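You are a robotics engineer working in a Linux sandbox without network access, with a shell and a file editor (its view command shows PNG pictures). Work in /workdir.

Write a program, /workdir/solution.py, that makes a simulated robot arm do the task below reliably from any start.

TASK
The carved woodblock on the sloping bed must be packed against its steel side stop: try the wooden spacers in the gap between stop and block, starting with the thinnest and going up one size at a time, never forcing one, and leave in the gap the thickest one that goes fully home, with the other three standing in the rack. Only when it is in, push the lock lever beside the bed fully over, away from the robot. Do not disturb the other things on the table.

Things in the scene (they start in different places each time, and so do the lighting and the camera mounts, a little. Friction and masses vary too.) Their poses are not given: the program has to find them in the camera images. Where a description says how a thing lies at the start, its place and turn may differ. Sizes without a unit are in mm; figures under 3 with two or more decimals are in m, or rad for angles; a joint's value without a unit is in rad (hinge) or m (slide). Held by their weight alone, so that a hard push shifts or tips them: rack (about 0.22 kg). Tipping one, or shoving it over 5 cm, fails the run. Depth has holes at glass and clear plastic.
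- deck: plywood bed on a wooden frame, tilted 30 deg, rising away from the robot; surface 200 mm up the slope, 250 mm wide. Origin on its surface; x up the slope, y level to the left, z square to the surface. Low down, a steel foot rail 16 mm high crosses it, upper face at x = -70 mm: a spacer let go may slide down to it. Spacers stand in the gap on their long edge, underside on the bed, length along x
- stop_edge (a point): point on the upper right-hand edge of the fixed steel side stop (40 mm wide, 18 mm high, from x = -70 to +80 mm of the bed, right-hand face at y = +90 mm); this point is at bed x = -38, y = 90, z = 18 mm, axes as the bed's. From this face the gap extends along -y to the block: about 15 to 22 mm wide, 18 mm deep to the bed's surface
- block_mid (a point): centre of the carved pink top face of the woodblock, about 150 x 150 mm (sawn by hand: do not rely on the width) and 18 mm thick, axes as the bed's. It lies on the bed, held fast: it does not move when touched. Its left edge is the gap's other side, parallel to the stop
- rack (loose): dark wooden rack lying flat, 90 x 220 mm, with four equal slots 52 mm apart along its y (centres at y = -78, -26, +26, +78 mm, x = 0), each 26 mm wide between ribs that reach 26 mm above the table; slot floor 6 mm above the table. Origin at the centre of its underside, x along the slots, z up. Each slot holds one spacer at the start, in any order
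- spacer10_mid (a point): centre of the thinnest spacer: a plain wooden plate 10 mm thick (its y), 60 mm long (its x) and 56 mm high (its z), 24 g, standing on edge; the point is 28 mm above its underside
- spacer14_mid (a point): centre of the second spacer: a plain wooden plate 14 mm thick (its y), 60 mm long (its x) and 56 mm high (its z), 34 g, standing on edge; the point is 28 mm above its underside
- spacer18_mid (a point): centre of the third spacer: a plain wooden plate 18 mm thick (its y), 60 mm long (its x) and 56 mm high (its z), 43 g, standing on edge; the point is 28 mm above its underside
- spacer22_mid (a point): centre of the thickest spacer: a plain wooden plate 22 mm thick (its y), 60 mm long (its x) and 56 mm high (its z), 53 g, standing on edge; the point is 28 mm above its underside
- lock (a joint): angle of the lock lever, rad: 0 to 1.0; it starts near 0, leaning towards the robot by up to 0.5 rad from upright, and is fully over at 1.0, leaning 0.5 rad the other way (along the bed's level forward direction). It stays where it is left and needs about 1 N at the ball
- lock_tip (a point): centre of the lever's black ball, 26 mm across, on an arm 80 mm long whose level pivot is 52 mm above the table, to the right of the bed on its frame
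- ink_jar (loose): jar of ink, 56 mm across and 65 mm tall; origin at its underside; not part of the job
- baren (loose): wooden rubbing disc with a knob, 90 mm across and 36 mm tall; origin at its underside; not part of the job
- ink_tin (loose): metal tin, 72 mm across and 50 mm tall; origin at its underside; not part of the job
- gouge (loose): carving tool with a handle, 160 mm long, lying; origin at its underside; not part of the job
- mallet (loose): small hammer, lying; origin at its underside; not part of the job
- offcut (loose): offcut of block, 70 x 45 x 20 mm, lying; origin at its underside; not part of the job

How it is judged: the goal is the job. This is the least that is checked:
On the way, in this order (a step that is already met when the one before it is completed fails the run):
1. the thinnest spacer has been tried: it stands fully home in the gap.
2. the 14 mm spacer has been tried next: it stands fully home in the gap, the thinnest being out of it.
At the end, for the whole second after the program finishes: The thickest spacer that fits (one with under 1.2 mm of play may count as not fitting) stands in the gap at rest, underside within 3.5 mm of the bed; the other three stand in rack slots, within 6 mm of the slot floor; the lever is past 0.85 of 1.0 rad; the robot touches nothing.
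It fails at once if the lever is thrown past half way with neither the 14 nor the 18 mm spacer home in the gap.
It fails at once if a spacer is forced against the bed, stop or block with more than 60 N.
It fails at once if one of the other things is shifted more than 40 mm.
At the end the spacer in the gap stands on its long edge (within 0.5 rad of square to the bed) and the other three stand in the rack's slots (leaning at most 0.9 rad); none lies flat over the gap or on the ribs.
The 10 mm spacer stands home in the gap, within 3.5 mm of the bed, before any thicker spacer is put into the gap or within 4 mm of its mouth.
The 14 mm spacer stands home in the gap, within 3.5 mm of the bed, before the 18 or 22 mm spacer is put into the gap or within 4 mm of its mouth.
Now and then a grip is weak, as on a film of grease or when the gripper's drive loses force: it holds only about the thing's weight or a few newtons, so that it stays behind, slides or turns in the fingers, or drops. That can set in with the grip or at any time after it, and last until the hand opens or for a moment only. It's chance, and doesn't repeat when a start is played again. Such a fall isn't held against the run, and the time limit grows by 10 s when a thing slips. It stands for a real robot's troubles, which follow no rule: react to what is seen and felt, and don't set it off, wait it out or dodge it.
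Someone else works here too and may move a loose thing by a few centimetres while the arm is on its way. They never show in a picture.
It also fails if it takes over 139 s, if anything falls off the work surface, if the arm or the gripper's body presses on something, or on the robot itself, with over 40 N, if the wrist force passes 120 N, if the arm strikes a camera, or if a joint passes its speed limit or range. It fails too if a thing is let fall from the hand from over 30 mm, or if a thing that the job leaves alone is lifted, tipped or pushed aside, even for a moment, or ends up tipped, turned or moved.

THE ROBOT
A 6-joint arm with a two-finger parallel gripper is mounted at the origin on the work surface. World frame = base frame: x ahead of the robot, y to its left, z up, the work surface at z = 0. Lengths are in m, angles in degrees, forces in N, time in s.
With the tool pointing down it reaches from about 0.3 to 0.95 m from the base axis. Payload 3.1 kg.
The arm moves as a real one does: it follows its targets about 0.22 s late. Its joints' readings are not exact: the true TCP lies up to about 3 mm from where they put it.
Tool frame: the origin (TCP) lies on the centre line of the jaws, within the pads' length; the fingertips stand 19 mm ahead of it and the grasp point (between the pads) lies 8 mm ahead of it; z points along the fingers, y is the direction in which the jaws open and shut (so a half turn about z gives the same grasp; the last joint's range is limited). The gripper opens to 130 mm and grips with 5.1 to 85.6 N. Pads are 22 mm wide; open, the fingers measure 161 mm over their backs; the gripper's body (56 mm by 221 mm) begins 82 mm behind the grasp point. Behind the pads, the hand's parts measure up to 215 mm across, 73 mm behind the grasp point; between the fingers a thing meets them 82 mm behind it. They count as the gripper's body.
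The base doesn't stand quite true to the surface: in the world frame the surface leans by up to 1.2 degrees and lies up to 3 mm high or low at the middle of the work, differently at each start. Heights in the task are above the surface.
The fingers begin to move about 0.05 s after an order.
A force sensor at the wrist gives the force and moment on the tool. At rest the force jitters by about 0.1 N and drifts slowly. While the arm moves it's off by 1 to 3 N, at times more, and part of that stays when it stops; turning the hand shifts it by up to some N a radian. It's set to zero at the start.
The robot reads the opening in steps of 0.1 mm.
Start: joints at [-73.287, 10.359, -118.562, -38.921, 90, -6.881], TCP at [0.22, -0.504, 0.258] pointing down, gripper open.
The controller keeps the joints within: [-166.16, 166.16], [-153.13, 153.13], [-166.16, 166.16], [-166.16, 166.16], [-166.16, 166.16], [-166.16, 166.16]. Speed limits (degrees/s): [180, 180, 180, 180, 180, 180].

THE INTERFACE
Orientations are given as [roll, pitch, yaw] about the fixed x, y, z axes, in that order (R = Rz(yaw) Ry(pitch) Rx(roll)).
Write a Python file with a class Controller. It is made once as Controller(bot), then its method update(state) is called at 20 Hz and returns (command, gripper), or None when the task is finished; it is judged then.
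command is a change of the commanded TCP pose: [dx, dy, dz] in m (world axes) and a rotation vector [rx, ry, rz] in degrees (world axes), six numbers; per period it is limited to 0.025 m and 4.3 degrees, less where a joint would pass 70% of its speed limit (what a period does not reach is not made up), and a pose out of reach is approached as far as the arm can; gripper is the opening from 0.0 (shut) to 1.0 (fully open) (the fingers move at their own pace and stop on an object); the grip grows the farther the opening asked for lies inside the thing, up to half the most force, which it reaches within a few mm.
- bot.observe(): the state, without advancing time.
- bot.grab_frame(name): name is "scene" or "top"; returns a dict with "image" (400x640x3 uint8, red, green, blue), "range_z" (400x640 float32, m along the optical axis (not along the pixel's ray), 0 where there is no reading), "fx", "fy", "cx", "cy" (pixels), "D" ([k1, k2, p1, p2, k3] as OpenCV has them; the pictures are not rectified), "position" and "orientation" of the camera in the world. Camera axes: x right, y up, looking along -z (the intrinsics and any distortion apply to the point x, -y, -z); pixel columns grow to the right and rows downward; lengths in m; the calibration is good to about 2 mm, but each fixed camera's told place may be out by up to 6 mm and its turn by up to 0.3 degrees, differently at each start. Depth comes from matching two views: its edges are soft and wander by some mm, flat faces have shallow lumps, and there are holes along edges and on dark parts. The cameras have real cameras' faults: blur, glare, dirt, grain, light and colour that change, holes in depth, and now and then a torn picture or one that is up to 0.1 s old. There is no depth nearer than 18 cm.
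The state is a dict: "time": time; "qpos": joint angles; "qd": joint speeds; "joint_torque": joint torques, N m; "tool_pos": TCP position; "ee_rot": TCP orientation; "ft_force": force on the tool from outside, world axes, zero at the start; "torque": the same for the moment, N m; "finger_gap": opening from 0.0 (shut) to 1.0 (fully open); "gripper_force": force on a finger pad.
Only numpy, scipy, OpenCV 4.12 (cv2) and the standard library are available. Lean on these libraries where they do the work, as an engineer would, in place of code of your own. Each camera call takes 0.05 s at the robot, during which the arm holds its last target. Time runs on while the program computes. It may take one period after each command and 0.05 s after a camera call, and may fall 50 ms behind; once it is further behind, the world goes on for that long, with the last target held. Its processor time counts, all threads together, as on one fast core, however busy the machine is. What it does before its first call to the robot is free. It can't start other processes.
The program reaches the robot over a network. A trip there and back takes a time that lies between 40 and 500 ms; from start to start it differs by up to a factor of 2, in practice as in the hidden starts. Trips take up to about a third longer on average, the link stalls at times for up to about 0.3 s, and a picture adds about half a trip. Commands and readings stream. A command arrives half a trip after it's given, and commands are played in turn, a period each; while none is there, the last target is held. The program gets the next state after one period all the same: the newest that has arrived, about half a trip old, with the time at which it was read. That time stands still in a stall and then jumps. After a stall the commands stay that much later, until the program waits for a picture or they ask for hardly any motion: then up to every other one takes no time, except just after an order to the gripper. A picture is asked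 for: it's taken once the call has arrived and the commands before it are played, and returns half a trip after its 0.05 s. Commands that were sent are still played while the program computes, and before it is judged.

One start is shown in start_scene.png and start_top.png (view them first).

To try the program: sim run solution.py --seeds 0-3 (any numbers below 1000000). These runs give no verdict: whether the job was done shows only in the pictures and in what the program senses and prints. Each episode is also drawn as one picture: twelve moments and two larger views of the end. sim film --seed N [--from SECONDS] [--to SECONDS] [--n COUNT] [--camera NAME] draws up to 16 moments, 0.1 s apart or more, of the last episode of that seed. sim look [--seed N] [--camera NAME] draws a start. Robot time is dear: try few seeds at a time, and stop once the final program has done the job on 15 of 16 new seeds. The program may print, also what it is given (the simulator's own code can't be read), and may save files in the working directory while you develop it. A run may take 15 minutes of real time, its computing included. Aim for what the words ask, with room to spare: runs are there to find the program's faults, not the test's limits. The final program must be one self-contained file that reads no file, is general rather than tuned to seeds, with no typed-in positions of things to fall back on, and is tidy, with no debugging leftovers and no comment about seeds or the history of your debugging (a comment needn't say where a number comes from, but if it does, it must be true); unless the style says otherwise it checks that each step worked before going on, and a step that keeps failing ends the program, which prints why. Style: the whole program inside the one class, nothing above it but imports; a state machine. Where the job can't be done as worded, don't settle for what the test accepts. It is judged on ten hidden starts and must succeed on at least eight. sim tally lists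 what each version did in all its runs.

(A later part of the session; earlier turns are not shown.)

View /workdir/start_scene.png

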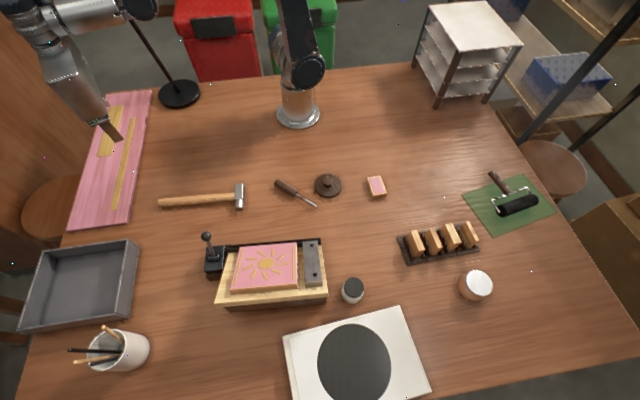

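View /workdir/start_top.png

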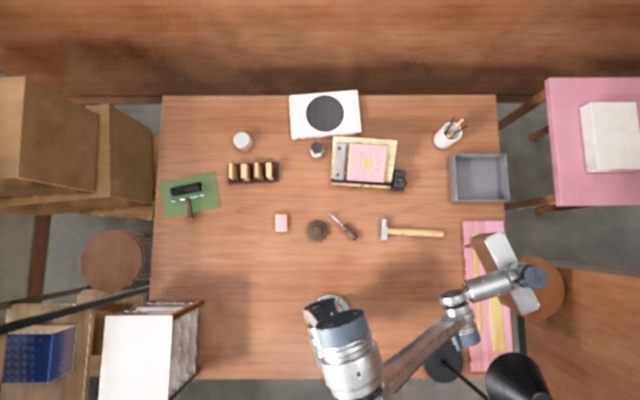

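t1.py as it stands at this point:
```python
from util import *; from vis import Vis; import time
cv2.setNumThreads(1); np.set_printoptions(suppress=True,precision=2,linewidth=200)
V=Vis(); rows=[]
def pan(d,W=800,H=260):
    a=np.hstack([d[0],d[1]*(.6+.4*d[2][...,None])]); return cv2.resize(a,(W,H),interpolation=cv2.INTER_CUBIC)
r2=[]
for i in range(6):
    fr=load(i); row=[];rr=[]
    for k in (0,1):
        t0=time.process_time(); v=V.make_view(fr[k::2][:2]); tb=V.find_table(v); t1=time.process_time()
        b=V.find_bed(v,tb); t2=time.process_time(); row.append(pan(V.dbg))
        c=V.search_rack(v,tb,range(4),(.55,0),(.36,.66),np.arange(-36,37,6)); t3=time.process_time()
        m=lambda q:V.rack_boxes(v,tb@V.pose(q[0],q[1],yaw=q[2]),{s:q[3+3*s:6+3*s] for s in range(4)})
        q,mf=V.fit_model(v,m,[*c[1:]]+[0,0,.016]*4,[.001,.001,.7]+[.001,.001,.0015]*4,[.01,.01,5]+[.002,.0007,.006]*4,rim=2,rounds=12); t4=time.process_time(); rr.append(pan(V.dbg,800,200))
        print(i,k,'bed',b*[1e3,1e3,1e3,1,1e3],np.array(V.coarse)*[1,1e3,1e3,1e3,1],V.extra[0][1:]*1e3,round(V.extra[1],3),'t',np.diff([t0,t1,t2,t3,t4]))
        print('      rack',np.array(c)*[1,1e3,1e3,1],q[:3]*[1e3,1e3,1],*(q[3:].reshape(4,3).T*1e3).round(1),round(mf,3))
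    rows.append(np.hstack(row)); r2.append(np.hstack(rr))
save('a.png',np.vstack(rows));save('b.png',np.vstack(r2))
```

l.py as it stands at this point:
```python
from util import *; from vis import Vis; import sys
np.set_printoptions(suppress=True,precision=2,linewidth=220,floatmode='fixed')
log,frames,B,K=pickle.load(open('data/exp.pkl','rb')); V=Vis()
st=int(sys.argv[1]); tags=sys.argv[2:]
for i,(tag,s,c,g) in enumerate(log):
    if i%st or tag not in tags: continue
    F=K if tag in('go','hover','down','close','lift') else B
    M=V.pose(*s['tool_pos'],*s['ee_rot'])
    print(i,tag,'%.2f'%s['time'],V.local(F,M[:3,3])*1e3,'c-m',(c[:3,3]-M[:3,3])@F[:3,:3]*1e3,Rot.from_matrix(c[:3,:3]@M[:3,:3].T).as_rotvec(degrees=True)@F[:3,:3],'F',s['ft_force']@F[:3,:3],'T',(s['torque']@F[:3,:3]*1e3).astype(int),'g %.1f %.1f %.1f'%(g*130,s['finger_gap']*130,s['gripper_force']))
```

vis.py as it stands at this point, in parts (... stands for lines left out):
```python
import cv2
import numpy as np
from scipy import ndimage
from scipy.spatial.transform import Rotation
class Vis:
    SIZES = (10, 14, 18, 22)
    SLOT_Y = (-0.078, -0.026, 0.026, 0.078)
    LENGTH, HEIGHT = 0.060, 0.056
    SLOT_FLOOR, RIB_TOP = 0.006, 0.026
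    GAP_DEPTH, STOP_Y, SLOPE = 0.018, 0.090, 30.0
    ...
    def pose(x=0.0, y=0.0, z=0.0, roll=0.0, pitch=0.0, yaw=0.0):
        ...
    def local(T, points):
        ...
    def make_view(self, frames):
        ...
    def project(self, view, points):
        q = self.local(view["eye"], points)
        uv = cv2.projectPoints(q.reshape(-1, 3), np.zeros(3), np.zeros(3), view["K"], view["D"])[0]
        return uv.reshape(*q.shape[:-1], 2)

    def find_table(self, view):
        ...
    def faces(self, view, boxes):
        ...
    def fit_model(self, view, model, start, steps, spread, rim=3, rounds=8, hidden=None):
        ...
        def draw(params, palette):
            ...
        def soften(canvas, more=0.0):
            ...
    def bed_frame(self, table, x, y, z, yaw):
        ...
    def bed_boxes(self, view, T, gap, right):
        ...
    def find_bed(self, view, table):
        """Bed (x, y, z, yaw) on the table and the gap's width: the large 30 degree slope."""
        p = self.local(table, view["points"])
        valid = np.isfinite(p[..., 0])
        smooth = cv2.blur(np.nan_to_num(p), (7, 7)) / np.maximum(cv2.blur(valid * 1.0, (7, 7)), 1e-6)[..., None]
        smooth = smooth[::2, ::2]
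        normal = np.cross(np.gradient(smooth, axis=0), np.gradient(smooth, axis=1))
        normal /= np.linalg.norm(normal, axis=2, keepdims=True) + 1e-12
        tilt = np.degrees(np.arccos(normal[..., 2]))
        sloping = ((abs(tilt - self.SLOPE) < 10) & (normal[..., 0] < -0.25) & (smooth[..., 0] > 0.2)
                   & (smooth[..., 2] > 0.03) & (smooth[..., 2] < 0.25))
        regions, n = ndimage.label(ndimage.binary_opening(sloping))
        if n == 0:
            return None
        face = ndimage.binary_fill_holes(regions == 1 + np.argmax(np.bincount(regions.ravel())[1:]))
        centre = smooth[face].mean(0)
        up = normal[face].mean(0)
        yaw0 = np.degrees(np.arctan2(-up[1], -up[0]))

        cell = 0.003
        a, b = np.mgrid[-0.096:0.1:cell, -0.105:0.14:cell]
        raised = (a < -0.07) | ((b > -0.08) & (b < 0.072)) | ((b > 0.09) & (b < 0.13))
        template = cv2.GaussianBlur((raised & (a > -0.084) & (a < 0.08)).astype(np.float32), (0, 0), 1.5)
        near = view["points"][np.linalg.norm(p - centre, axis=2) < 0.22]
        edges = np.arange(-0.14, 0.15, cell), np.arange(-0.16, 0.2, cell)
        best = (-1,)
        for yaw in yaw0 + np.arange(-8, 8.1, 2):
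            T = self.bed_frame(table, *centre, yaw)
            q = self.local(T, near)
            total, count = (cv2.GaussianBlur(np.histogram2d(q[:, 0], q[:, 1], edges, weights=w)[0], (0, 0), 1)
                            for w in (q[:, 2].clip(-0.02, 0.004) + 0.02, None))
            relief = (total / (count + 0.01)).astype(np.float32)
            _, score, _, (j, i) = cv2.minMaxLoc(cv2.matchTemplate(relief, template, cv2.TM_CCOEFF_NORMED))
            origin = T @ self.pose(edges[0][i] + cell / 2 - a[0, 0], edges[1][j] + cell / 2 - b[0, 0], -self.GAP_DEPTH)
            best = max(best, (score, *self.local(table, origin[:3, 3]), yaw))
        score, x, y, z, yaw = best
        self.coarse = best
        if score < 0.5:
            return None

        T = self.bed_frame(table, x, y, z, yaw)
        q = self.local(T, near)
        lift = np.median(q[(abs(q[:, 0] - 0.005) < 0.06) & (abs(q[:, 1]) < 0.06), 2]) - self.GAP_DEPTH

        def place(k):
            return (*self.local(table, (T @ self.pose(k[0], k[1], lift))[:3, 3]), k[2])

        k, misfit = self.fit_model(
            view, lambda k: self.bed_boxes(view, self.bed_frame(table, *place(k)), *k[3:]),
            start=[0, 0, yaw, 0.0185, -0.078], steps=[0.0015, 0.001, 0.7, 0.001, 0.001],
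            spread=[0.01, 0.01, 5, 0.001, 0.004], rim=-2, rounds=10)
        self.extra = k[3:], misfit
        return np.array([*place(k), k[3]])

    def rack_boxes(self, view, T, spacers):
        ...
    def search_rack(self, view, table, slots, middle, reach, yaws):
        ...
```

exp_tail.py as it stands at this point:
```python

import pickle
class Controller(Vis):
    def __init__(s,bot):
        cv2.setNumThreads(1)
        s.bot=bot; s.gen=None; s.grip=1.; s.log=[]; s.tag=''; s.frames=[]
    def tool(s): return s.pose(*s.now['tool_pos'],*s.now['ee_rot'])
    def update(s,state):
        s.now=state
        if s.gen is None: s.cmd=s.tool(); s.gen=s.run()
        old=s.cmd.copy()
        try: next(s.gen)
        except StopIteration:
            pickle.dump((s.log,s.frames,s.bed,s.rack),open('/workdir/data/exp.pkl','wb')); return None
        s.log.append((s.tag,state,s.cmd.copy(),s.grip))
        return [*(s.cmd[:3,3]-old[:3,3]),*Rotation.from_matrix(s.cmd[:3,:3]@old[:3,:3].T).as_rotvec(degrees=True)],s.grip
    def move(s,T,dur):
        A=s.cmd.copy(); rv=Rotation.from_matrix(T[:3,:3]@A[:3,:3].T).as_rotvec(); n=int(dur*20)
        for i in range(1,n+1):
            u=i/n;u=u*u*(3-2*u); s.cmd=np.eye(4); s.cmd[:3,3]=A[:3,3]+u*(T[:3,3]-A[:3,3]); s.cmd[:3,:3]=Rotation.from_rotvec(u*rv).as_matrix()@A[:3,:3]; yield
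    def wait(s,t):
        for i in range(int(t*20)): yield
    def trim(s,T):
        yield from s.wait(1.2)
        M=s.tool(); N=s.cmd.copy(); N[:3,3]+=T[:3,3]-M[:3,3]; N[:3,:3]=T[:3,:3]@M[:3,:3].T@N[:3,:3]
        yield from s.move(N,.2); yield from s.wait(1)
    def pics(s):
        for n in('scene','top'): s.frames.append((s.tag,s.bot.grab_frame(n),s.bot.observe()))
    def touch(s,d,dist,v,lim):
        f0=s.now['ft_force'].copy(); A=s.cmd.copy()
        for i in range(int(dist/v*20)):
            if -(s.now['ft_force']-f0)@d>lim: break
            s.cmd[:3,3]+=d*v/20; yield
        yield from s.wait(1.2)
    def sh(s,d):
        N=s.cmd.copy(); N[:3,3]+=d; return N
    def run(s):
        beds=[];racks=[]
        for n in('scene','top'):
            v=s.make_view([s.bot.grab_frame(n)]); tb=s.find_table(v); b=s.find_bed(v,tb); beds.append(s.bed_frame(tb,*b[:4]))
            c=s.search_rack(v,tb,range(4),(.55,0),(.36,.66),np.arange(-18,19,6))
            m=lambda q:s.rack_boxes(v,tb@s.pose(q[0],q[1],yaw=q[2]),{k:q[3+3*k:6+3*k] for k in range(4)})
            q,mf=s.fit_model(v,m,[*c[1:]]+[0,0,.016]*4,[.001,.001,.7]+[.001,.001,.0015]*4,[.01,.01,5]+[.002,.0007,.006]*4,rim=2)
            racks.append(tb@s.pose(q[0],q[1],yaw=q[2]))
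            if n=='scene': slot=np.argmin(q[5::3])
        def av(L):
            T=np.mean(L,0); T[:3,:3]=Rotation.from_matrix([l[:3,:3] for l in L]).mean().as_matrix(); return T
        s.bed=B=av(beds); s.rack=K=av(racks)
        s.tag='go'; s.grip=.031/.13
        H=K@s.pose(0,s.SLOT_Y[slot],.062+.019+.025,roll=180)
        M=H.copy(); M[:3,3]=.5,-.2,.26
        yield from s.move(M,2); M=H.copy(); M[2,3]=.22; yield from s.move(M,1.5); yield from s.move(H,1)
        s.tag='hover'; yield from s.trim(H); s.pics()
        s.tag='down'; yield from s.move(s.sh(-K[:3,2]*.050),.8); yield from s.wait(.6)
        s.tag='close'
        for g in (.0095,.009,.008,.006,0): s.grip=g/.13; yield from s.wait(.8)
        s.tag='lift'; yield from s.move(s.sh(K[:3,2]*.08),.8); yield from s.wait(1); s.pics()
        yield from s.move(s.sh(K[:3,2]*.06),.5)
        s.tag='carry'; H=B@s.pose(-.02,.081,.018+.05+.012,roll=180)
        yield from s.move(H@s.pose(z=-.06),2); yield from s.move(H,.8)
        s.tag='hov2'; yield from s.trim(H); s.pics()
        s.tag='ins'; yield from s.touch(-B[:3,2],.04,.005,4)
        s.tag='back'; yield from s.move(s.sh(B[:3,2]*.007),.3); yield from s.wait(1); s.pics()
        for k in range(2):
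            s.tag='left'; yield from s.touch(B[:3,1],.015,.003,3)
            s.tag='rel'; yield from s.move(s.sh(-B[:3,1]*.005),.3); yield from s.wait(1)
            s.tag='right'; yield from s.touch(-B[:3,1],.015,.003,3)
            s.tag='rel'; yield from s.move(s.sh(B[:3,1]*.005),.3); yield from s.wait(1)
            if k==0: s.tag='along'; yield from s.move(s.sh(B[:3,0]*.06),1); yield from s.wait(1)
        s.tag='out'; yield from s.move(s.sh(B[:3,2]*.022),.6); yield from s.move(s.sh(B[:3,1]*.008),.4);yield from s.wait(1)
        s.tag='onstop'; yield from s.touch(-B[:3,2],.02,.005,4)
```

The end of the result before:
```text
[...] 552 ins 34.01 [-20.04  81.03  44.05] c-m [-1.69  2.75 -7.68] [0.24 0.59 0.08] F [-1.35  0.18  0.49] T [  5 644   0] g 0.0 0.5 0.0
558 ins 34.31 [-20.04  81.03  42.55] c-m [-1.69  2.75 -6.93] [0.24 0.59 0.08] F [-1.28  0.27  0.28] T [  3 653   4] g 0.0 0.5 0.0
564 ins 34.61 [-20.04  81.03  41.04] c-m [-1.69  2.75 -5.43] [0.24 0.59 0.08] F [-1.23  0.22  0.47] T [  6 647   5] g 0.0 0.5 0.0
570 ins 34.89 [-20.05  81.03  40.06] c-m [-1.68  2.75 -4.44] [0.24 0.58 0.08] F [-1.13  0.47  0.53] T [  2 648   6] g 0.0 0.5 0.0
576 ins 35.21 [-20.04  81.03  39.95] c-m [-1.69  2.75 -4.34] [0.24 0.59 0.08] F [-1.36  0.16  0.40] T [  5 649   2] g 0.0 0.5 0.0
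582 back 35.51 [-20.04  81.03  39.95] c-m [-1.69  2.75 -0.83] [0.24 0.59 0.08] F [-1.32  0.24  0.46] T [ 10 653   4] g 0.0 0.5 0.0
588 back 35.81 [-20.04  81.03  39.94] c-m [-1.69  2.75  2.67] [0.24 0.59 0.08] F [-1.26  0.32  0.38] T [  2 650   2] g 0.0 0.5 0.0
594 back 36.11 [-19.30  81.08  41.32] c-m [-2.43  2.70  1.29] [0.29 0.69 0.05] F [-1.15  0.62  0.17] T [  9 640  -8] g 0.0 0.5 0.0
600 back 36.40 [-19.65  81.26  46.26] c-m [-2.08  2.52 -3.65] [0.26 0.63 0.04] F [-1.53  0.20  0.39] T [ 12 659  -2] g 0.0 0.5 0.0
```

```bash
cd /workdir; python3 - <<'E'
s=open('vis.py').read()
a=s.index("        cell = 0.003\n        a, b = np.mgrid[-0.096"); b=s.index("        score, x, y, z, yaw = best")
s=s[:a]+'''        cell, half = 0.003, self.GAP_DEPTH / 2
        a, b = np.mgrid[-0.06:0.1:cell, -0.105:0.14:cell]
        raised = (a < 0.08) & (((b > -0.078) & (b < 0.072)) | ((b > 0.09) & (b < 0.13)))
        template = cv2.GaussianBlur(raised.astype(np.float32), (0, 0), 1.2)
        grid = np.stack(np.mgrid[-0.12:0.15:cell, -0.16:0.2:cell, 0:1], -1)[:, :, 0] - (0, 0, half)
        best = (-1,)
        for yaw in yaw0 + np.arange(-8, 8.1, 2):
            T = self.bed_frame(table, *centre, yaw)
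            uv = self.project(view, grid @ T[:3, :3].T + T[:3, 3]).astype(np.float32)
            relief = self.local(T, cv2.remap(view["points"], uv, None, cv2.INTER_NEAREST))[..., 2]
            relief = np.nan_to_num(relief, nan=-half).clip(-0.02, 0.004).astype(np.float32)
            _, score, _, (j, i) = cv2.minMaxLoc(cv2.matchTemplate(relief, template, cv2.TM_CCOEFF_NORMED))
            origin = T @ self.pose(*(grid[i, j] - (a[0, 0], b[0, 0], half)))
            best = max(best, (score, *self.local(table, origin[:3, 3]), yaw))
        near = view["points"][np.linalg.norm(p - centre, axis=2) < 0.15]
'''+s[b:]
s=s.replace('''        uv = cv2.projectPoints(''','''        if not view["D"].any():
            return q @ view["K"][:2].T / q[..., 2:]
        uv = cv2.projectPoints(''')
open('vis.py','w').write(s)
E
OPENBLAS_NUM_THREADS=1 python3 t1.py | grep bed
sed -i 's/for g in (.0095,.009,.008,.006,0)/for g in (.009,0)/' exp_tail.py
cat vis.py exp_tail.py > exp.py; sim run exp.py --seeds 3;  python3 l.py 5 close ins back left right rel along out onstop | cut -c1-170
```

```text
0 0 bed [ 556.42 -267.49   85.51  -11.19   20.28] [   0.92  554.95 -268.05   85.03  -13.54] [-78.86] 0.062 t [0.08 0.26 0.53 0.37]
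0 1 bed [ 564.69 -264.95   85.67  -11.4    19.58] [   0.95  565.63 -266.61   84.81  -12.66] [-74.57] 0.06 t [0.04 0.15 0.53 0.27]
1 0 bed [ 501.22 -253.62   83.91   10.57   18.55] [   0.94  502.21 -253.43   85.91    8.49] [-78.28] 0.07 t [0.05 0.29 0.54 0.34]
1 1 bed [ 497.03 -243.49   85.59   10.41   19.54] [   0.92  497.47 -244.29   83.93    9.96] [-76.65] 0.119 t [0.03 0.22 0.53 0.27]
2 0 bed [ 537.4  -261.29   85.86   -9.33   21.92] [   0.94  533.85 -264.51   83.42  -10.63] [-79.36] 0.045 t [0.03 0.32 0.52 0.35]
2 1 bed [ 546.2  -264.58   86.02   -9.6    21.1 ] [   0.93  545.28 -265.66   84.69  -10.56] [-75.6] 0.054 t [0.03 0.15 0.52 0.24]
3 0 bed [ 599.06 -245.29   85.58    2.04   18.37] [   0.94  597.7  -243.41   85.67    1.74] [-76.37] 0.054 t [0.03 0.23 0.53 0.39]
3 1 bed [ 599.37 -248.15   85.86    1.54   19.01] [   0.94  598.44 -249.87   83.41    1.07] [-73.99] 0.069 t [0.04 0.16 0.54 0.3 ]
4 0 bed [ 546.03 -208.8    84.35   -9.34   20.64] [   0.93  545.04 -211.23   83.35  -10.  ] [-77.32] 0.049 t [0.04 0.28 0.54 0.39]
4 1 bed [ 544.27 -209.73   85.84  -10.09   18.78] [   0.94  544.54 -213.58   84.08   -9.98] [-74.76] 0.061 t [0.04 0.17 0.49 0.22]
5 0 bed [ 587.72 -229.46   84.71   -4.63   21.89] [   0.94  588.47 -231.94   85.98   -4.96] [-78.16] 0.094 t [0.03 0.26 0.52 0.31]
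5 1 bed [ 583.84 -227.51   86.08   -5.31   21.53] [   0.93  582.99 -229.71   84.36   -7.74] [-76.11] 0.138 t [0.03 0.21 0.5  0.28]
seed 3: ran (65.93 s, 1.18 s of it while the program computed)
  peaks (forces smoothed over 0.04 s; joint_speed as a share of its limit): {'wrist_N': 30.44, 'joint_speed': 0.31}
seed 3 drawn, picture: /workdir/pics/film_8_3.png
1 run
170 close 12.13 [-0.11 26.20 56.31] c-m [ 0.33  2.55 -5.02] [0.22 0.60 0.05] F [-1.24  0.12  0.02] T [ 0 35 -7] g 9.0 31.0 0.0
175 close 12.38 [-0.16 26.17 56.02] c-m [ 0.37  2.57 -4.73] [0.22 0.60 0.05] F [-1.49  0.06  0.00] T [-7 41 -5] g 9.0 31.0 0.0
180 close 12.63 [-0.19 26.17 55.94] c-m [ 0.40  2.57 -4.64] [0.22 0.59 0.06] F [-1.52  0.19  0.15] T [ 3 56  1] g 9.0 9.8 34.6
185 close 12.88 [-0.07 26.02 55.94] c-m [ 0.28  2.72 -4.64] [0.22 0.59 0.08] F [-1.48  0.24  0.18] T [26 67  3] g 0.0 9.8 35.1
190 close 13.13 [-0.03 25.98 55.94] c-m [ 0.24  2.76 -4.64] [0.22 0.59 0.08] F [-1.57  0.21  0.52] T [35 67 -6] g 0.0 9.8 35.1
195 close 13.38 [-0.03 25.98 55.94] c-m [ 0.24  2.76 -4.64] [0.22 0.59 0.08] F [-1.64  0.17  0.68] T [15 82  3] g 0.0 9.8 42.8
350 ins 23.77 [-20.03  81.01  79.96] c-m [-1.70  2.77 -5.09] [0.24 0.59 0.08] F [-1.45  0.23  0.33] T [  0 684   4] g 0.0 9.8 42.8
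355 ins 24.03 [-20.03  81.01  79.96] c-m [-1.70  2.77 -6.34] [0.24 0.59 0.08] F [-1.53  0.25  0.25] T [  6 686  -1] g 0.0 9.8 42.8
360 ins 24.27 [-20.16  81.03  79.79] c-m [-1.57  2.76 -7.43] [0.23 0.57 0.09] F [-1.74  0.53  0.39] T [ 18 697   0] g 0.0 9.8 42.8
365 ins 24.53 [-20.49  81.15  78.37] c-m [-1.24  2.64 -7.25] [0.18 0.48 0.12] F [-1.39  0.27  0.39] T [ 12 679   2] g 0.0 9.8 42.8
370 ins 24.78 [-20.29  81.10  77.32] c-m [-1.44  2.69 -7.46] [0.20 0.53 0.10] F [-1.54  0.24  0.40] T [  6 688   0] g 0.0 9.8 42.8
375 ins 25.03 [-20.11  81.05  76.23] c-m [-1.62  2.73 -7.61] [0.23 0.57 0.09] F [-1.31  0.41  0.28] T [  8 681  -3] g 0.0 9.8 42.8
380 ins 25.28 [-20.06  81.03  75.03] c-m [-1.67  2.75 -7.66] [0.23 0.58 0.09] F [-1.48  0.43  0.12] T [  7 686  -1] g 0.0 9.8 42.8
385 ins 25.53 [-20.04  81.03  73.79] c-m [-1.69  2.75 -7.68] [0.24 0.58 0.08] F [-1.51  0.14  0.14] T [ 11 677  -2] g 0.0 9.8 42.8
390 ins 25.78 [-20.04  81.03  72.55] c-m [-1.69  2.76 -7.68] [0.24 0.59 0.08] F [-1.45  0.33  0.49] T [  2 688  -2] g 0.0 9.8 42.8
395 ins 26.03 [-20.03  81.03  71.30] c-m [-1.69  2.76 -7.68] [0.24 0.59 0.08] F [-1.64  0.17  0.27] T [  4 683   0] g 0.0 9.8 42.8
400 ins 26.28 [-20.03  81.02  70.05] c-m [-1.70  2.76 -7.68] [0.24 0.59 0.08] F [-1.55  0.39  0.17] T [ 14 684  -1] g 0.0 9.8 42.8
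405 ins 26.53 [-20.04  81.03  68.80] c-m [-1.69  2.76 -7.68] [0.24 0.59 0.08] F [-1.59  0.34  0.27] T [ 10 685  -3] g 0.0 9.8 42.8
410 ins 26.78 [-20.03  81.03  67.55] c-m [-1.69  2.75 -7.68] [0.24 0.59 0.08] F [-1.37  0.41  0.10] T [  3 687   4] g 0.0 9.8 42.8
415 ins 27.03 [-20.04  81.03  66.30] c-m [-1.69  2.75 -7.68] [0.24 0.59 0.08] F [-1.41  0.07  0.17] T [  8 681  -4] g 0.0 9.8 42.8
420 ins 27.28 [-20.04  81.03  65.05] c-m [-1.69  2.76 -7.68] [0.24 0.59 0.08] F [-1.73  0.33  0.24] T [  0 684   0] g 0.0 9.8 42.8
425 ins 27.53 [-20.04  81.03  63.80] c-m [-1.69  2.75 -7.68] [0.24 0.59 0.08] F [-1.80  0.09  0.15] T [  9 683   1] g 0.0 9.8 42.8
430 ins 27.78 [-20.04  81.03  62.55] c-m [-1.69  2.75 -7.68] [0.24 0.59 0.08] F [-1.69 -0.02  0.22] T [ 11 682   2] g 0.0 9.8 42.8
435 ins 28.03 [-20.04  81.03  61.30] c-m [-1.69  2.75 -7.68] [0.24 0.59 0.08] F [-1.79  0.21  0.21] T [  0 686   1] g 0.0 9.8 42.8
440 ins 28.28 [-20.04  81.03  60.05] c-m [-1.69  2.75 -7.68] [0.24 0.59 0.08] F [-1.53  0.03  0.26] T [ -1 685  -1] g 0.0 9.8 42.8
445 ins 28.53 [-20.04  81.03  58.80] c-m [-1.69  2.75 -7.68] [0.24 0.59 0.08] F [-1.57  0.21  0.16] T [  4 683   3] g 0.0 9.8 42.8
450 ins 28.78 [-20.04  81.03  57.55] c-m [-1.69  2.75 -7.68] [0.24 0.59 0.08] F [-1.35  0.39  0.45] T [ -3 688  19] g 0.0 9.8 42.8
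455 ins 29.03 [-20.04  81.03  56.30] c-m [-1.69  2.75 -7.68] [0.24 0.59 0.08] F [-1.51  0.03  0.25] T [  2 675   2] g 0.0 9.8 42.8
460 ins 29.28 [-20.04  81.03  55.04] c-m [-1.69  2.75 -7.68] [0.24 0.59 0.08] F [-1.52  0.27  0.39] T [ 12 684   3] g 0.0 9.8 42.8
465 ins 29.53 [-20.04  81.03  53.80] c-m [-1.69  2.75 -7.68] [0.24 0.59 0.08] F [-1.63  0.25  0.42] T [  5 681   2] g 0.0 9.8 42.8
470 ins 29.78 [-20.04  81.03  52.55] c-m [-1.69  2.75 -7.68] [0.24 0.59 0.08] F [-1.37  0.39  0.11] T [  3 674   1] g 0.0 9.8 42.8
475 ins 30.02 [-20.04  81.03  51.34] c-m [-1.69  2.75 -7.72] [0.24 0.59 0.08] F [-1.38  0.36  0.55] T [  5 686   3] g 0.0 9.8 42.8
480 ins 30.28 [-20.04  81.03  50.05] c-m [-1.69  2.75 -7.68] [0.24 0.59 0.08] F [-1.46  0.06  0.57] T [  7 678   1] g 0.0 9.8 42.8
485 ins 30.53 [-20.04  81.03  48.80] c-m [-1.69  2.75 -7.68] [0.24 0.59 0.08] F [-1.60  0.02  0.19] T [ -2 686   3] g 0.0 9.8 42.8
490 ins 30.78 [-19.65  80.49  48.49] c-m [-2.08  3.29 -7.63] [0.33 0.71 0.36] F [-2.20  1.48 10.86] T [ 304 1170  -17] g 0.0 9.8 42.8
495 ins 31.03 [-19.34  79.37  48.42] c-m [-2.39  4.41 -7.55] [0.44 0.86 0.49] F [-3.99  3.59 20.70] T [ 819 1716   10] g 0.0 9.8 42.8
500 ins 31.28 [-19.30  79.36  48.36] c-m [-2.43  4.42 -7.49] [0.47 0.93 0.48] F [-7.17  4.90 29.66] T [1167 2462   20] g 0.0 9.8 42.8
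505 ins 31.53 [-19.27  79.36  48.35] c-m [-2.46  4.42 -7.48] [0.48 0.95 0.44] F [-7.06  5.08 29.94] T [1206 2422   11] g 0.0 9.8 42.8
510 ins 31.77 [-19.27  79.36  48.34] c-m [-2.46  4.42 -7.48] [0.48 0.95 0.44] F [-7.14  5.04 30.00] T [1208 2428    7] g 0.0 9.8 42.8
515 back 32.02 [-19.27  79.36  48.34] c-m [-2.46  4.42 -1.00] [0.48 0.95 0.44] F [-7.20  5.05 29.98] T [1206 2426   14] g 0.0 9.8 42.8
520 back 32.28 [-19.27  79.36  48.34] c-m [-2.46  4.42 -0.48] [0.48 0.95 0.44] F [-7.15  5.08 29.95] T [1201 2428   11] g 0.0 9.8 42.8
525 back 32.53 [-19.28  79.40  48.45] c-m [-2.45  4.38 -0.58] [0.45 0.87 0.46] F [-5.37  2.65 13.01] T [ 661 1902   22] g 0.0 9.8 42.8
530 back 32.78 [-19.33  81.74  50.58] c-m [-2.40  2.04 -2.72] [0.24 0.65 0.10] F [-1.64  0.07  0.85] T [-27 709   3] g 0.0 9.8 42.8
535 back 33.03 [-19.79  81.40  51.84] c-m [-1.94  2.38 -3.97] [0.24 0.60 0.08] F [-1.52  0.25  0.25] T [  8 679   1] g 0.0 9.8 42.8
540 left 34.62 [-20.05  80.99  52.20] c-m [-1.68  3.39 -4.34] [0.24 0.59 0.09] F [-1.42  0.36  0.05] T [  2 681   1] g 0.0 9.8 42.8
545 left 34.87 [-20.05  80.99  52.20] c-m [-1.68  4.14 -4.34] [0.24 0.59 0.09] F [-1.38  0.28  0.25] T [ 11 680   0] g 0.0 9.8 42.8
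550 left 35.12 [-20.06  80.99  52.20] c-m [-1.67  4.89 -4.34] [0.24 0.59 0.09] F [-1.09  0.12  0.13] T [ -2 648  -6] g 0.0 9.8 42.8
555 left 35.37 [-20.44  81.26  52.19] c-m [-1.28  5.37 -4.33] [0.21 0.54 0.14] F [-1.00  0.20  0.21] T [ -5 685   2] g 0.0 9.8 42.8
560 left 35.62 [-20.20  82.37  52.25] c-m [-1.53  5.01 -4.39] [0.21 0.55 0.12] F [-1.59  0.20  0.17] T [  2 682  -4] g 0.0 9.8 42.8
565 left 35.87 [-19.80  83.32  52.51] c-m [-1.93  4.81 -4.64] [0.24 0.61 0.08] F [-1.34  0.09  0.21] T [ -4 679   6] g 0.0 9.8 42.8
570 left 36.12 [-19.60  84.08  52.69] c-m [-2.13  4.80 -4.82] [0.26 0.64 0.06] F [-1.47  0.39  0.26] T [  7 687  -1] g 0.0 9.8 42.8
575 left 36.37 [-19.85  84.86  52.41] c-m [-1.88  4.78 -4.54] [0.25 0.61 0.07] F [-1.53  0.31  0.28] T [  5 680   0] g 0.0 9.8 42.8
580 left 36.61 [-20.01  85.59  52.23] c-m [-1.72  4.79 -4.37] [0.24 0.59 0.08] F [-1.55  0.34  0.46] T [  4 683   1] g 0.0 9.8 42.8
585 left 36.87 [-20.04  86.35  52.20] c-m [-1.68  4.78 -4.33] [0.24 0.58 0.08] F [-1.65 -0.01  0.39] T [-53 676  19] g 0.0 9.8 42.8
590 left 37.12 [-20.17  86.41  52.33] c-m [-1.56  5.47 -4.46] [0.28 0.59 0.02] F [-1.28 -0.59  0.00] T [-173  656   12] g 0.0 9.8 42.8
595 left 37.37 [-20.35  86.50  52.43] c-m [-1.38  6.14 -4.56] [0.36 0.58 0.09] F [-1.25 -2.17  0.40] T [-542  698   49] g 0.0 9.8 42.8
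600 left 37.62 [-20.33  86.68  52.45] c-m [-1.40  5.95 -4.59] [0.48 0.56 0.12] F [-1.66 -6.34 -0.52] T [-1531   736    87] g 0.0 9.8 42.8
605 left 37.87 [-20.33  86.77  52.49] c-m [-1.40  5.86 -4.62] [0.56 0.55 0.14] F [-1.41 -7.86 -1.22] T [-1915   662    96] g 0.0 9.8 42.8
610 left 38.12 [-20.33  86.82  52.59] c-m [-1.40  5.81 -4.72] [0.61 0.56 0.16] F [-1.55 -8.48 -1.25] T [-2072   665   106] g 0.0 9.8 42.8
615 left 38.37 [-20.34  86.83  52.60] c-m [-1.39  5.80 -4.73] [0.61 0.56 0.16] F [-1.45 -8.67 -1.12] T [-2077   673   117] g 0.0 9.8 42.8
620 rel 38.62 [-20.34  86.83  52.60] c-m [-1.39  5.43 -4.74] [0.62 0.56 0.16] F [-1.30 -8.74 -1.13] T [-2082   667   114] g 0.0 9.8 42.8
625 rel 38.87 [-20.33  86.83  52.60] c-m [-1.40  0.80 -4.74] [0.61 0.56 0.16] F [-1.43 -8.60 -1.17] T [-2080   670   109] g 0.0 9.8 42.8
630 rel 39.12 [-20.34  86.83  52.60] c-m [-1.39  0.81 -4.73] [0.61 0.56 0.16] F [-1.39 -8.56 -1.04] T [-2072   672   107] g 0.0 9.8 42.8
635 rel 39.37 [-20.39  86.68  52.65] c-m [-1.34  0.96 -4.79] [0.51 0.60 0.09] F [-0.85 -4.94  0.44] T [-1244   545    62] g 0.0 9.8 42.8
640 rel 39.61 [-21.00  86.37  51.66] c-m [-0.73  1.26 -3.80] [0.17 0.49 0.06] F [-1.42 -1.81  0.82] T [-487  673   41] g 0.0 9.8 42.8
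645 rel 39.85 [-20.56  86.27  51.52] c-m [-1.17  1.36 -3.65] [0.09 0.51 0.04] F [-1.95 -0.31  0.38] T [-126  705   21] g 0.0 9.8 42.8
650 right 40.12 [-19.81  86.30  51.89] c-m [-1.92  0.59 -4.03] [ 0.12  0.59 -0.01] F [-1.66 -0.36  0.47] T [-99 701  -5] g 0.0 9.8 42.8
655 right 40.37 [-19.93  85.50  52.12] c-m [-1.80  0.64 -4.26] [0.17 0.60 0.05] F [-1.84  0.18  0.48] T [  3 680  -6] g 0.0 9.8 42.8
660 right 40.62 [-20.00  84.63  52.18] c-m [-1.73  0.75 -4.32] [0.22 0.59 0.08] F [-1.84  0.04  0.51] T [  5 687  -2] g 0.0 9.8 42.8
665 right 40.86 [-20.08  83.80  52.20] c-m [-1.65  0.83 -4.33] [0.26 0.58 0.09] F [-1.47  0.45  0.61] T [  5 691   0] g 0.0 9.8 42.8
670 right 41.10 [-20.12  83.04  52.19] c-m [-1.61  0.84 -4.33] [0.27 0.57 0.08] F [-1.52  0.17  0.43] T [  6 679  -1] g 0.0 9.8 42.8
675 right 41.36 [-20.07  82.37  52.19] c-m [-1.66  0.76 -4.33] [0.25 0.58 0.08] F [-1.43  0.02  0.22] T [  3 683  -2] g 0.0 9.8 42.8
680 right 41.62 [-20.05  81.63  52.19] c-m [-1.68  0.75 -4.33] [0.24 0.58 0.08] F [-1.40  0.41  0.26] T [  7 690   3] g 0.0 9.8 42.8
685 right 41.86 [-20.05  80.92  52.19] c-m [-1.68  0.71 -4.33] [0.24 0.59 0.08] F [-1.54 -0.04  0.38] T [  7 680   3] g 0.0 9.8 42.8
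690 right 42.12 [-20.05  80.14  52.19] c-m [-1.68  0.74 -4.33] [0.24 0.59 0.08] F [-1.31  0.30  0.36] T [  5 676  -2] g 0.0 9.8 42.8
695 right 42.37 [-20.05  79.40  52.19] c-m [-1.68  0.74 -4.33] [0.24 0.59 0.08] F [-1.59  0.22  0.39] T [  4 686   3] g 0.0 9.8 42.8
700 right 42.61 [-20.03  79.03  52.15] c-m [-1.70  0.35 -4.28] [0.18 0.59 0.07] F [-1.66  1.52  0.52] T [302 708  38] g 0.0 9.8 42.8
705 right 42.87 [-19.85  78.91  52.06] c-m [-1.87 -0.28 -4.19] [0.04 0.64 0.07] F [-2.22  2.46  0.14] T [491 807  43] g 0.0 9.8 42.8
710 right 43.12 [-19.67  78.77  52.08] c-m [-2.06 -0.43 -4.22] [-0.04  0.68  0.05] F [-1.98  5.90  1.48] T [1346  768   39] g 0.0 9.8 42.8
715 right 43.37 [-19.66  78.69  52.05] c-m [-2.07 -0.36 -4.18] [-0.08  0.66  0.00] F [-1.85  8.37  2.45] T [1904  727    9] g 0.0 9.8 42.8
720 right 43.61 [-19.65  78.62  51.97] c-m [-2.08 -0.29 -4.11] [-0.14  0.66 -0.00] F [-2.03  9.35  2.96] T [2152  797   11] g 0.0 9.8 42.8
725 right 43.86 [-19.64  78.61  51.95] c-m [-2.09 -0.28 -4.09] [-0.15  0.65 -0.00] F [-2.20  9.48  2.95] T [2176  796    2] g 0.0 9.8 42.8
730 right 44.12 [-19.64  78.61  51.95] c-m [-2.09 -0.28 -4.09] [-0.15  0.65 -0.00] F [-2.15  9.46  2.89] T [2177  795    1] g 0.0 9.8 42.8
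735 rel 44.37 [-19.64  78.61  51.95] c-m [-2.09  3.42 -4.09] [-0.15  0.65 -0.00] F [-2.10  9.47  3.01] T [2180  799    5] g 0.0 9.8 42.8
740 rel 44.62 [-19.64  78.61  51.95] c-m [-2.09  4.72 -4.09] [-0.15  0.65 -0.00] F [-2.10  9.48  3.06] T [2186  799    6] g 0.0 9.8 42.8
745 rel 44.87 [-19.64  78.62  51.95] c-m [-2.09  4.72 -4.09] [-0.15  0.65  0.00] F [-2.15  9.31  2.98] T [2176  789   15] g 0.0 9.8 42.8
750 rel 45.11 [-19.06  78.93  52.24] c-m [-2.67  4.41 -4.38] [0.14 0.66 0.08] F [-2.00  4.07 -0.65] T [936 790  53] g 0.0 9.8 42.8
755 rel 45.37 [-19.07  79.17  53.05] c-m [-2.66  4.16 -5.18] [0.38 0.71 0.09] F [-1.06  1.69  0.15] T [354 590  34] g 0.0 9.8 42.8
760 along 45.62 [-20.21  79.27  52.48] c-m [ 2.13  4.06 -4.61] [0.50 0.51 0.09] F [-1.32  1.78  0.42] T [349 608  31] g 0.0 9.8 42.8
765 along 45.87 [-20.27  79.78  52.27] c-m [19.66  3.55 -4.40] [0.38 0.53 0.10] F [-1.34  0.21  0.31] T [ 14 684   1] g 0.0 9.8 42.8
770 along 46.11 [-20.07  80.47  52.17] c-m [41.44  2.86 -4.31] [0.29 0.56 0.09] F [-1.79  0.31  0.16] T [ -8 681   3] g 0.0 9.8 42.8
775 along 46.37 [-11.83  81.06  51.45] c-m [48.42  2.27 -3.58] [0.15 0.49 0.12] F [-1.46  0.75  0.63] T [  1 698  -1] g 0.0 9.8 42.8
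780 along 46.61 [ 7.40 80.72 51.92] c-m [30.87  2.61 -4.05] [0.21 0.58 0.08] F [-1.63  0.18  0.22] T [  1 682  -4] g 0.0 9.8 42.8
785 along 46.87 [28.13 80.70 52.07] c-m [10.14  2.63 -4.20] [0.22 0.60 0.07] F [-1.18  0.64  0.60] T [  6 660  -3] g 0.0 9.8 42.8
790 along 47.12 [38.25 80.65 52.18] c-m [ 0.02  2.68 -4.31] [0.23 0.59 0.08] F [-1.46  0.05  0.10] T [ 12 670   0] g 0.0 9.8 42.8
795 along 47.37 [39.67 80.58 52.13] c-m [-1.40  2.76 -4.26] [0.23 0.57 0.09] F [-1.58  0.24  0.23] T [ -1 686  -7] g 0.0 9.8 42.8
800 left 47.62 [39.88 80.56 52.16] c-m [-1.61  3.22 -4.30] [0.23 0.58 0.09] F [-1.65  0.09  0.20] T [  0 678   1] g 0.0 9.8 42.8
805 left 47.87 [39.94 80.58 52.19] c-m [-1.67  3.95 -4.32] [0.24 0.58 0.08] F [-1.59  0.20  0.22] T [ -7 678   1] g 0.0 9.8 42.8
810 left 48.10 [39.96 80.65 52.18] c-m [-1.69  4.63 -4.31] [0.23 0.58 0.08] F [-1.71  0.09  0.35] T [ 15 685   5] g 0.0 9.8 42.8
815 left 48.37 [40.08 81.19 52.07] c-m [-1.81  4.84 -4.21] [0.23 0.57 0.09] F [-1.47  0.25  0.14] T [ 12 683 -10] g 0.0 9.8 42.8
820 left 48.62 [40.23 81.83 51.95] c-m [-1.96  4.95 -4.08] [0.22 0.56 0.09] F [-1.63  0.34  0.40] T [  7 674   5] g 0.0 9.8 42.8
825 left 48.87 [40.42 82.55 52.19] c-m [-2.15  4.98 -4.32] [0.25 0.61 0.08] F [-1.49  0.27  0.24] T [  4 684   3] g 0.0 9.8 42.8
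830 left 49.12 [40.13 83.46 52.26] c-m [-1.86  4.83 -4.40] [0.24 0.60 0.08] F [-1.66  0.22  0.22] T [  8 677   2] g 0.0 9.8 42.8
835 left 49.37 [40.08 84.25 52.31] c-m [-1.81  4.79 -4.44] [0.24 0.60 0.08] F [-1.49  0.26  0.44] T [  9 683   6] g 0.0 9.8 42.8
840 left 49.62 [40.08 85.00 52.34] c-m [-1.81  4.78 -4.48] [0.24 0.60 0.08] F [-1.37  0.11  0.34] T [ -5 683   0] g 0.0 9.8 42.8
845 left 49.87 [40.10 85.75 52.37] c-m [-1.83  4.78 -4.51] [0.24 0.60 0.08] F [-1.48 -0.03  0.30] T [  2 677  -3] g 0.0 9.8 42.8
850 left 50.12 [40.11 86.45 52.41] c-m [-1.84  4.83 -4.54] [0.26 0.61 0.08] F [-1.58 -0.27  0.31] T [-79 670   8] g 0.0 9.8 42.8
855 left 50.37 [40.00 86.46 52.57] c-m [-1.73  5.58 -4.70] [0.29 0.62 0.14] F [-1.41 -0.37  0.30] T [-140  651   18] g 0.0 9.8 42.8
860 left 50.62 [39.86 86.56 52.67] c-m [-1.59  6.22 -4.81] [0.37 0.60 0.16] F [-1.29 -2.06  0.33] T [-529  689   56] g 0.0 9.8 42.8
865 left 50.87 [39.88 86.77 52.74] c-m [-1.61  6.02 -4.87] [0.48 0.58 0.16] F [-1.83 -6.04 -0.85] T [-1476   728   103] g 0.0 9.8 42.8
870 left 51.11 [39.90 86.85 52.88] c-m [-1.63  5.93 -5.02] [0.56 0.59 0.18] F [-1.59 -7.31 -0.61] T [-1796   725   117] g 0.0 9.8 42.8
875 left 51.37 [39.89 86.90 52.97] c-m [-1.62  5.88 -5.11] [0.61 0.59 0.19] F [-1.56 -8.08 -0.94] T [-1944   701   133] g 0.0 9.8 42.8
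880 left 51.62 [39.89 86.91 52.99] c-m [-1.62  5.88 -5.12] [0.61 0.59 0.20] F [-1.58 -7.99 -1.06] T [-1953   709   134] g 0.0 9.8 42.8
885 rel 51.87 [39.89 86.91 52.99] c-m [-1.62  5.51 -5.12] [0.61 0.59 0.20] F [-1.52 -8.01 -0.84] T [-1945   702   137] g 0.0 9.8 42.8
890 rel 52.12 [39.89 86.91 52.99] c-m [-1.62  0.88 -5.12] [0.61 0.59 0.20] F [-1.58 -7.93 -0.93] T [-1947   695   132] g 0.0 9.8 42.8
895 rel 52.36 [39.89 86.91 52.99] c-m [-1.62  0.88 -5.12] [0.61 0.59 0.20] F [-1.59 -8.01 -0.94] T [-1932   700   138] g 0.0 9.8 42.8
900 rel 52.62 [39.87 86.77 53.06] c-m [-1.60  1.02 -5.20] [0.53 0.63 0.12] F [-1.87 -4.51 -0.46] T [-1153   746    73] g 0.0 9.8 42.8
905 rel 52.86 [39.63 86.49 52.46] c-m [-1.36  1.29 -4.60] [0.21 0.59 0.05] F [-1.51 -1.99  0.56] T [-494  706   37] g 0.0 9.8 42.8
910 rel 53.12 [40.07 86.39 52.21] c-m [-1.80  1.39 -4.35] [0.13 0.60 0.02] F [-1.68 -0.29  0.30] T [-139  713   15] g 0.0 9.8 42.8
915 right 53.37 [40.29 86.38 52.07] c-m [-2.02  0.65 -4.20] [ 0.13  0.61 -0.00] F [-1.51 -0.14  0.37] T [-83 682   2] g 0.0 9.8 42.8
920 right 53.61 [40.09 85.86 52.05] c-m [-1.82  0.42 -4.18] [0.16 0.59 0.03] F [-1.56  0.06  0.15] T [ -4 683   6] g 0.0 9.8 42.8
925 right 53.87 [39.95 84.85 52.14] c-m [-1.68  0.69 -4.28] [0.22 0.58 0.08] F [-1.73  0.17  0.29] T [  9 675  11] g 0.0 9.8 42.8
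930 right 54.11 [39.87 83.95 52.15] c-m [-1.60  0.84 -4.28] [0.26 0.57 0.09] F [-1.28  0.25  0.33] T [  0 674   4] g 0.0 9.8 42.8
935 right 54.37 [39.83 83.16 52.12] c-m [-1.56  0.88 -4.26] [0.26 0.56 0.09] F [-1.16  0.26  0.44] T [  3 677   6] g 0.0 9.8 42.8
940 right 54.62 [39.85 82.51 52.09] c-m [-1.58  0.77 -4.23] [0.24 0.57 0.09] F [-1.22  0.32  0.49] T [  4 681   0] g 0.0 9.8 42.8
945 right 54.87 [39.84 81.79 52.07] c-m [-1.57  0.74 -4.20] [0.23 0.57 0.09] F [-1.53  0.20  0.47] T [  2 677   5] g 0.0 9.8 42.8
950 right 55.12 [39.83 81.05 52.04] c-m [-1.56  0.73 -4.18] [0.23 0.57 0.09] F [-1.51  0.33  0.27] T [  0 683  -2] g 0.0 9.8 42.8
955 right 55.37 [39.81 80.31 52.02] c-m [-1.54  0.72 -4.15] [0.23 0.57 0.09] F [-1.43  0.32  0.46] T [  0 681   0] g 0.0 9.8 42.8
960 right 55.62 [39.79 79.56 51.99] c-m [-1.52  0.72 -4.12] [0.23 0.56 0.09] F [-1.51  0.41  0.34] T [  0 684   6] g 0.0 9.8 42.8
965 right 55.87 [39.79 79.12 51.93] c-m [-1.52  0.41 -4.06] [0.18 0.57 0.08] F [-1.53  1.27  0.55] T [243 689  28] g 0.0 9.8 42.8
970 right 56.12 [39.90 79.01 51.83] c-m [-1.63 -0.23 -3.96] [0.05 0.60 0.07] F [-2.05  1.99  0.40] T [424 786  41] g 0.0 9.8 42.8
975 right 56.37 [40.10 78.87 51.81] c-m [-1.83 -0.39 -3.95] [-0.05  0.65  0.05] F [-1.96  4.77  1.61] T [1109  763   35] g 0.0 9.8 42.8
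980 right 56.62 [40.13 78.79 51.68] c-m [-1.86 -0.31 -3.82] [-0.07  0.63  0.01] F [-1.70  7.58  2.23] T [1716  706   17] g 0.0 9.8 42.8
985 right 56.86 [40.14 78.73 51.56] c-m [-1.87 -0.25 -3.70] [-0.12  0.62  0.00] F [-1.65  8.66  2.63] T [1979  725    3] g 0.0 9.8 42.8
990 right 57.11 [40.14 78.72 51.56] c-m [-1.87 -0.24 -3.70] [-0.13  0.61  0.00] F [-1.67  8.61  2.07] T [1989  715   10] g 0.0 9.8 42.8
995 right 57.37 [40.15 78.72 51.57] c-m [-1.87 -0.24 -3.70] [-0.13  0.61  0.00] F [-1.71  8.67  2.08] T [1985  734    0] g 0.0 9.8 42.8
1000 rel 57.62 [40.15 78.72 51.57] c-m [-1.87  3.46 -3.70] [-0.13  0.61  0.00] F [-1.66  8.54  2.18] T [1990  731    1] g 0.0 9.8 42.8
1005 rel 57.87 [40.14 78.73 51.56] c-m [-1.87  4.75 -3.70] [-0.13  0.61  0.00] F [-1.76  8.55  2.20] T [1993  730   12] g 0.0 9.8 42.8
1010 rel 58.12 [40.15 78.73 51.56] c-m [-1.87  4.76 -3.70] [-0.13  0.61  0.00] F [-1.67  8.46  2.19] T [1993  734    4] g 0.0 9.8 42.8
1015 rel 58.37 [40.40 79.02 51.67] c-m [-2.13  4.46 -3.81] [0.15 0.57 0.11] F [-1.89  3.58 -0.27] T [847 771  74] g 0.0 9.8 42.8
1020 rel 58.62 [40.13 79.26 52.22] c-m [-1.86  4.22 -4.36] [0.35 0.59 0.13] F [-1.19  1.41  0.21] T [310 607  38] g 0.0 9.8 42.8
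1025 out 58.87 [39.54 79.40 52.16] c-m [-1.27  4.08 -0.86] [0.49 0.48 0.11] F [-1.59  0.92  0.24] T [151 642  18] g 0.0 9.8 42.8
1030 out 59.12 [39.71 80.09 52.15] c-m [-1.44  3.39 12.01] [0.34 0.54 0.10] F [-1.44  0.28  0.14] T [  6 681   6] g 0.0 9.8 42.8
1035 out 59.37 [40.04 80.62 52.75] c-m [-1.77  3.20 17.11] [0.28 0.60 0.08] F [-1.42 -0.11 -0.07] T [  4 687  -6] g 0.0 9.8 42.8
1040 out 59.62 [40.65 81.58 60.45] c-m [-2.38  8.65  9.42] [0.24 0.68 0.01] F [-1.35  0.24  0.27] T [  9 687  13] g 0.0 9.8 42.8
1045 out 59.87 [40.40 80.99 71.12] c-m [-2.13 10.49 -1.26] [0.25 0.65 0.05] F [-1.87  0.42  0.52] T [  4 680   2] g 0.0 9.8 42.8
1050 out 60.12 [39.51 82.53 73.84] c-m [-1.24  8.95 -3.97] [0.21 0.55 0.15] F [-1.48  0.08  0.14] T [-21 671   8] g 0.0 9.8 42.8
1055 out 60.37 [39.46 87.58 73.88] c-m [-1.19  3.90 -4.01] [0.19 0.50 0.13] F [-1.46  0.12 -0.07] T [  9 684  -1] g 0.0 9.8 42.8
1060 out 60.62 [39.82 88.63 74.09] c-m [-1.55  2.86 -4.23] [0.22 0.56 0.09] F [-1.57  0.13  0.13] T [ 18 680   1] g 0.0 9.8 42.8
1065 onstop 60.87 [39.92 88.74 74.16] c-m [-1.65  2.74 -5.05] [0.23 0.58 0.08] F [-1.50  0.21  0.28] T [  3 676   4] g 0.0 9.8 42.8
1070 onstop 61.12 [39.94 88.74 74.19] c-m [-1.67  2.74 -6.32] [0.23 0.58 0.08] F [-1.41  0.26  0.29] T [ -4 683   5] g 0.0 9.8 42.8
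1075 onstop 61.36 [40.02 88.77 74.23] c-m [-1.75  2.72 -7.62] [0.24 0.60 0.08] F [-1.54  0.06  0.44] T [  3 681  -8] g 0.0 9.8 42.8
1080 onstop 61.60 [40.24 88.92 74.24] c-m [-1.97  2.56 -8.87] [0.27 0.65 0.06] F [-1.10  0.28  0.65] T [  4 681  -1] g 0.0 9.8 42.8
1085 onstop 61.87 [39.45 89.04 72.08] c-m [-1.18  2.44 -7.96] [0.22 0.55 0.09] F [-1.42  0.29  0.24] T [  7 665  -8] g 0.0 9.8 42.8
1090 onstop 62.12 [39.78 88.82 70.59] c-m [-1.51  2.67 -7.72] [0.23 0.57 0.09] F [-1.50  0.28  0.38] T [  2 678   8] g 0.0 9.8 42.8
1095 onstop 62.37 [39.90 88.76 69.30] c-m [-1.63  2.73 -7.68] [0.23 0.58 0.08] F [-1.62  0.25  0.23] T [  6 679   1] g 0.0 9.8 42.8
1100 onstop 62.62 [39.94 88.74 68.05] c-m [-1.67  2.74 -7.68] [0.24 0.58 0.08] F [-1.46  0.23  0.70] T [  4 689   5] g 0.0 9.8 42.8
1105 onstop 62.87 [39.95 88.73 66.80] c-m [-1.68  2.75 -7.68] [0.24 0.59 0.08] F [-1.41  0.37  0.59] T [ 12 681   3] g 0.0 9.8 42.8
1110 onstop 63.12 [40.49 88.26 66.39] c-m [-2.22  3.22 -7.77] [0.31 0.72 0.08] F [-2.74  1.40  9.72] T [ 272 1086  -16] g 0.0 9.8 42.8
1115 onstop 63.37 [40.88 86.71 66.04] c-m [-2.61  4.77 -7.42] [0.43 0.85 0.16] F [-1.42  0.78  3.99] T [ 15 668  -3] g 0.0 9.8 42.8
1120 onstop 63.62 [39.92 86.69 63.65] c-m [-1.65  4.79 -5.04] [0.44 0.63 0.17] F [-1.42 -3.31  0.96] T [-897  648   76] g 0.0 9.8 42.8
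1125 onstop 63.87 [39.95 86.81 63.39] c-m [-1.68  4.67 -4.78] [0.46 0.61 0.15] F [-1.52 -5.47  1.08] T [-1416   685   101] g 0.0 9.8 42.8
1130 onstop 64.11 [39.96 86.81 63.37] c-m [-1.69  4.67 -4.76] [0.46 0.61 0.15] F [-1.59 -5.47  1.19] T [-1439   684    97] g 0.0 9.8 42.8
```

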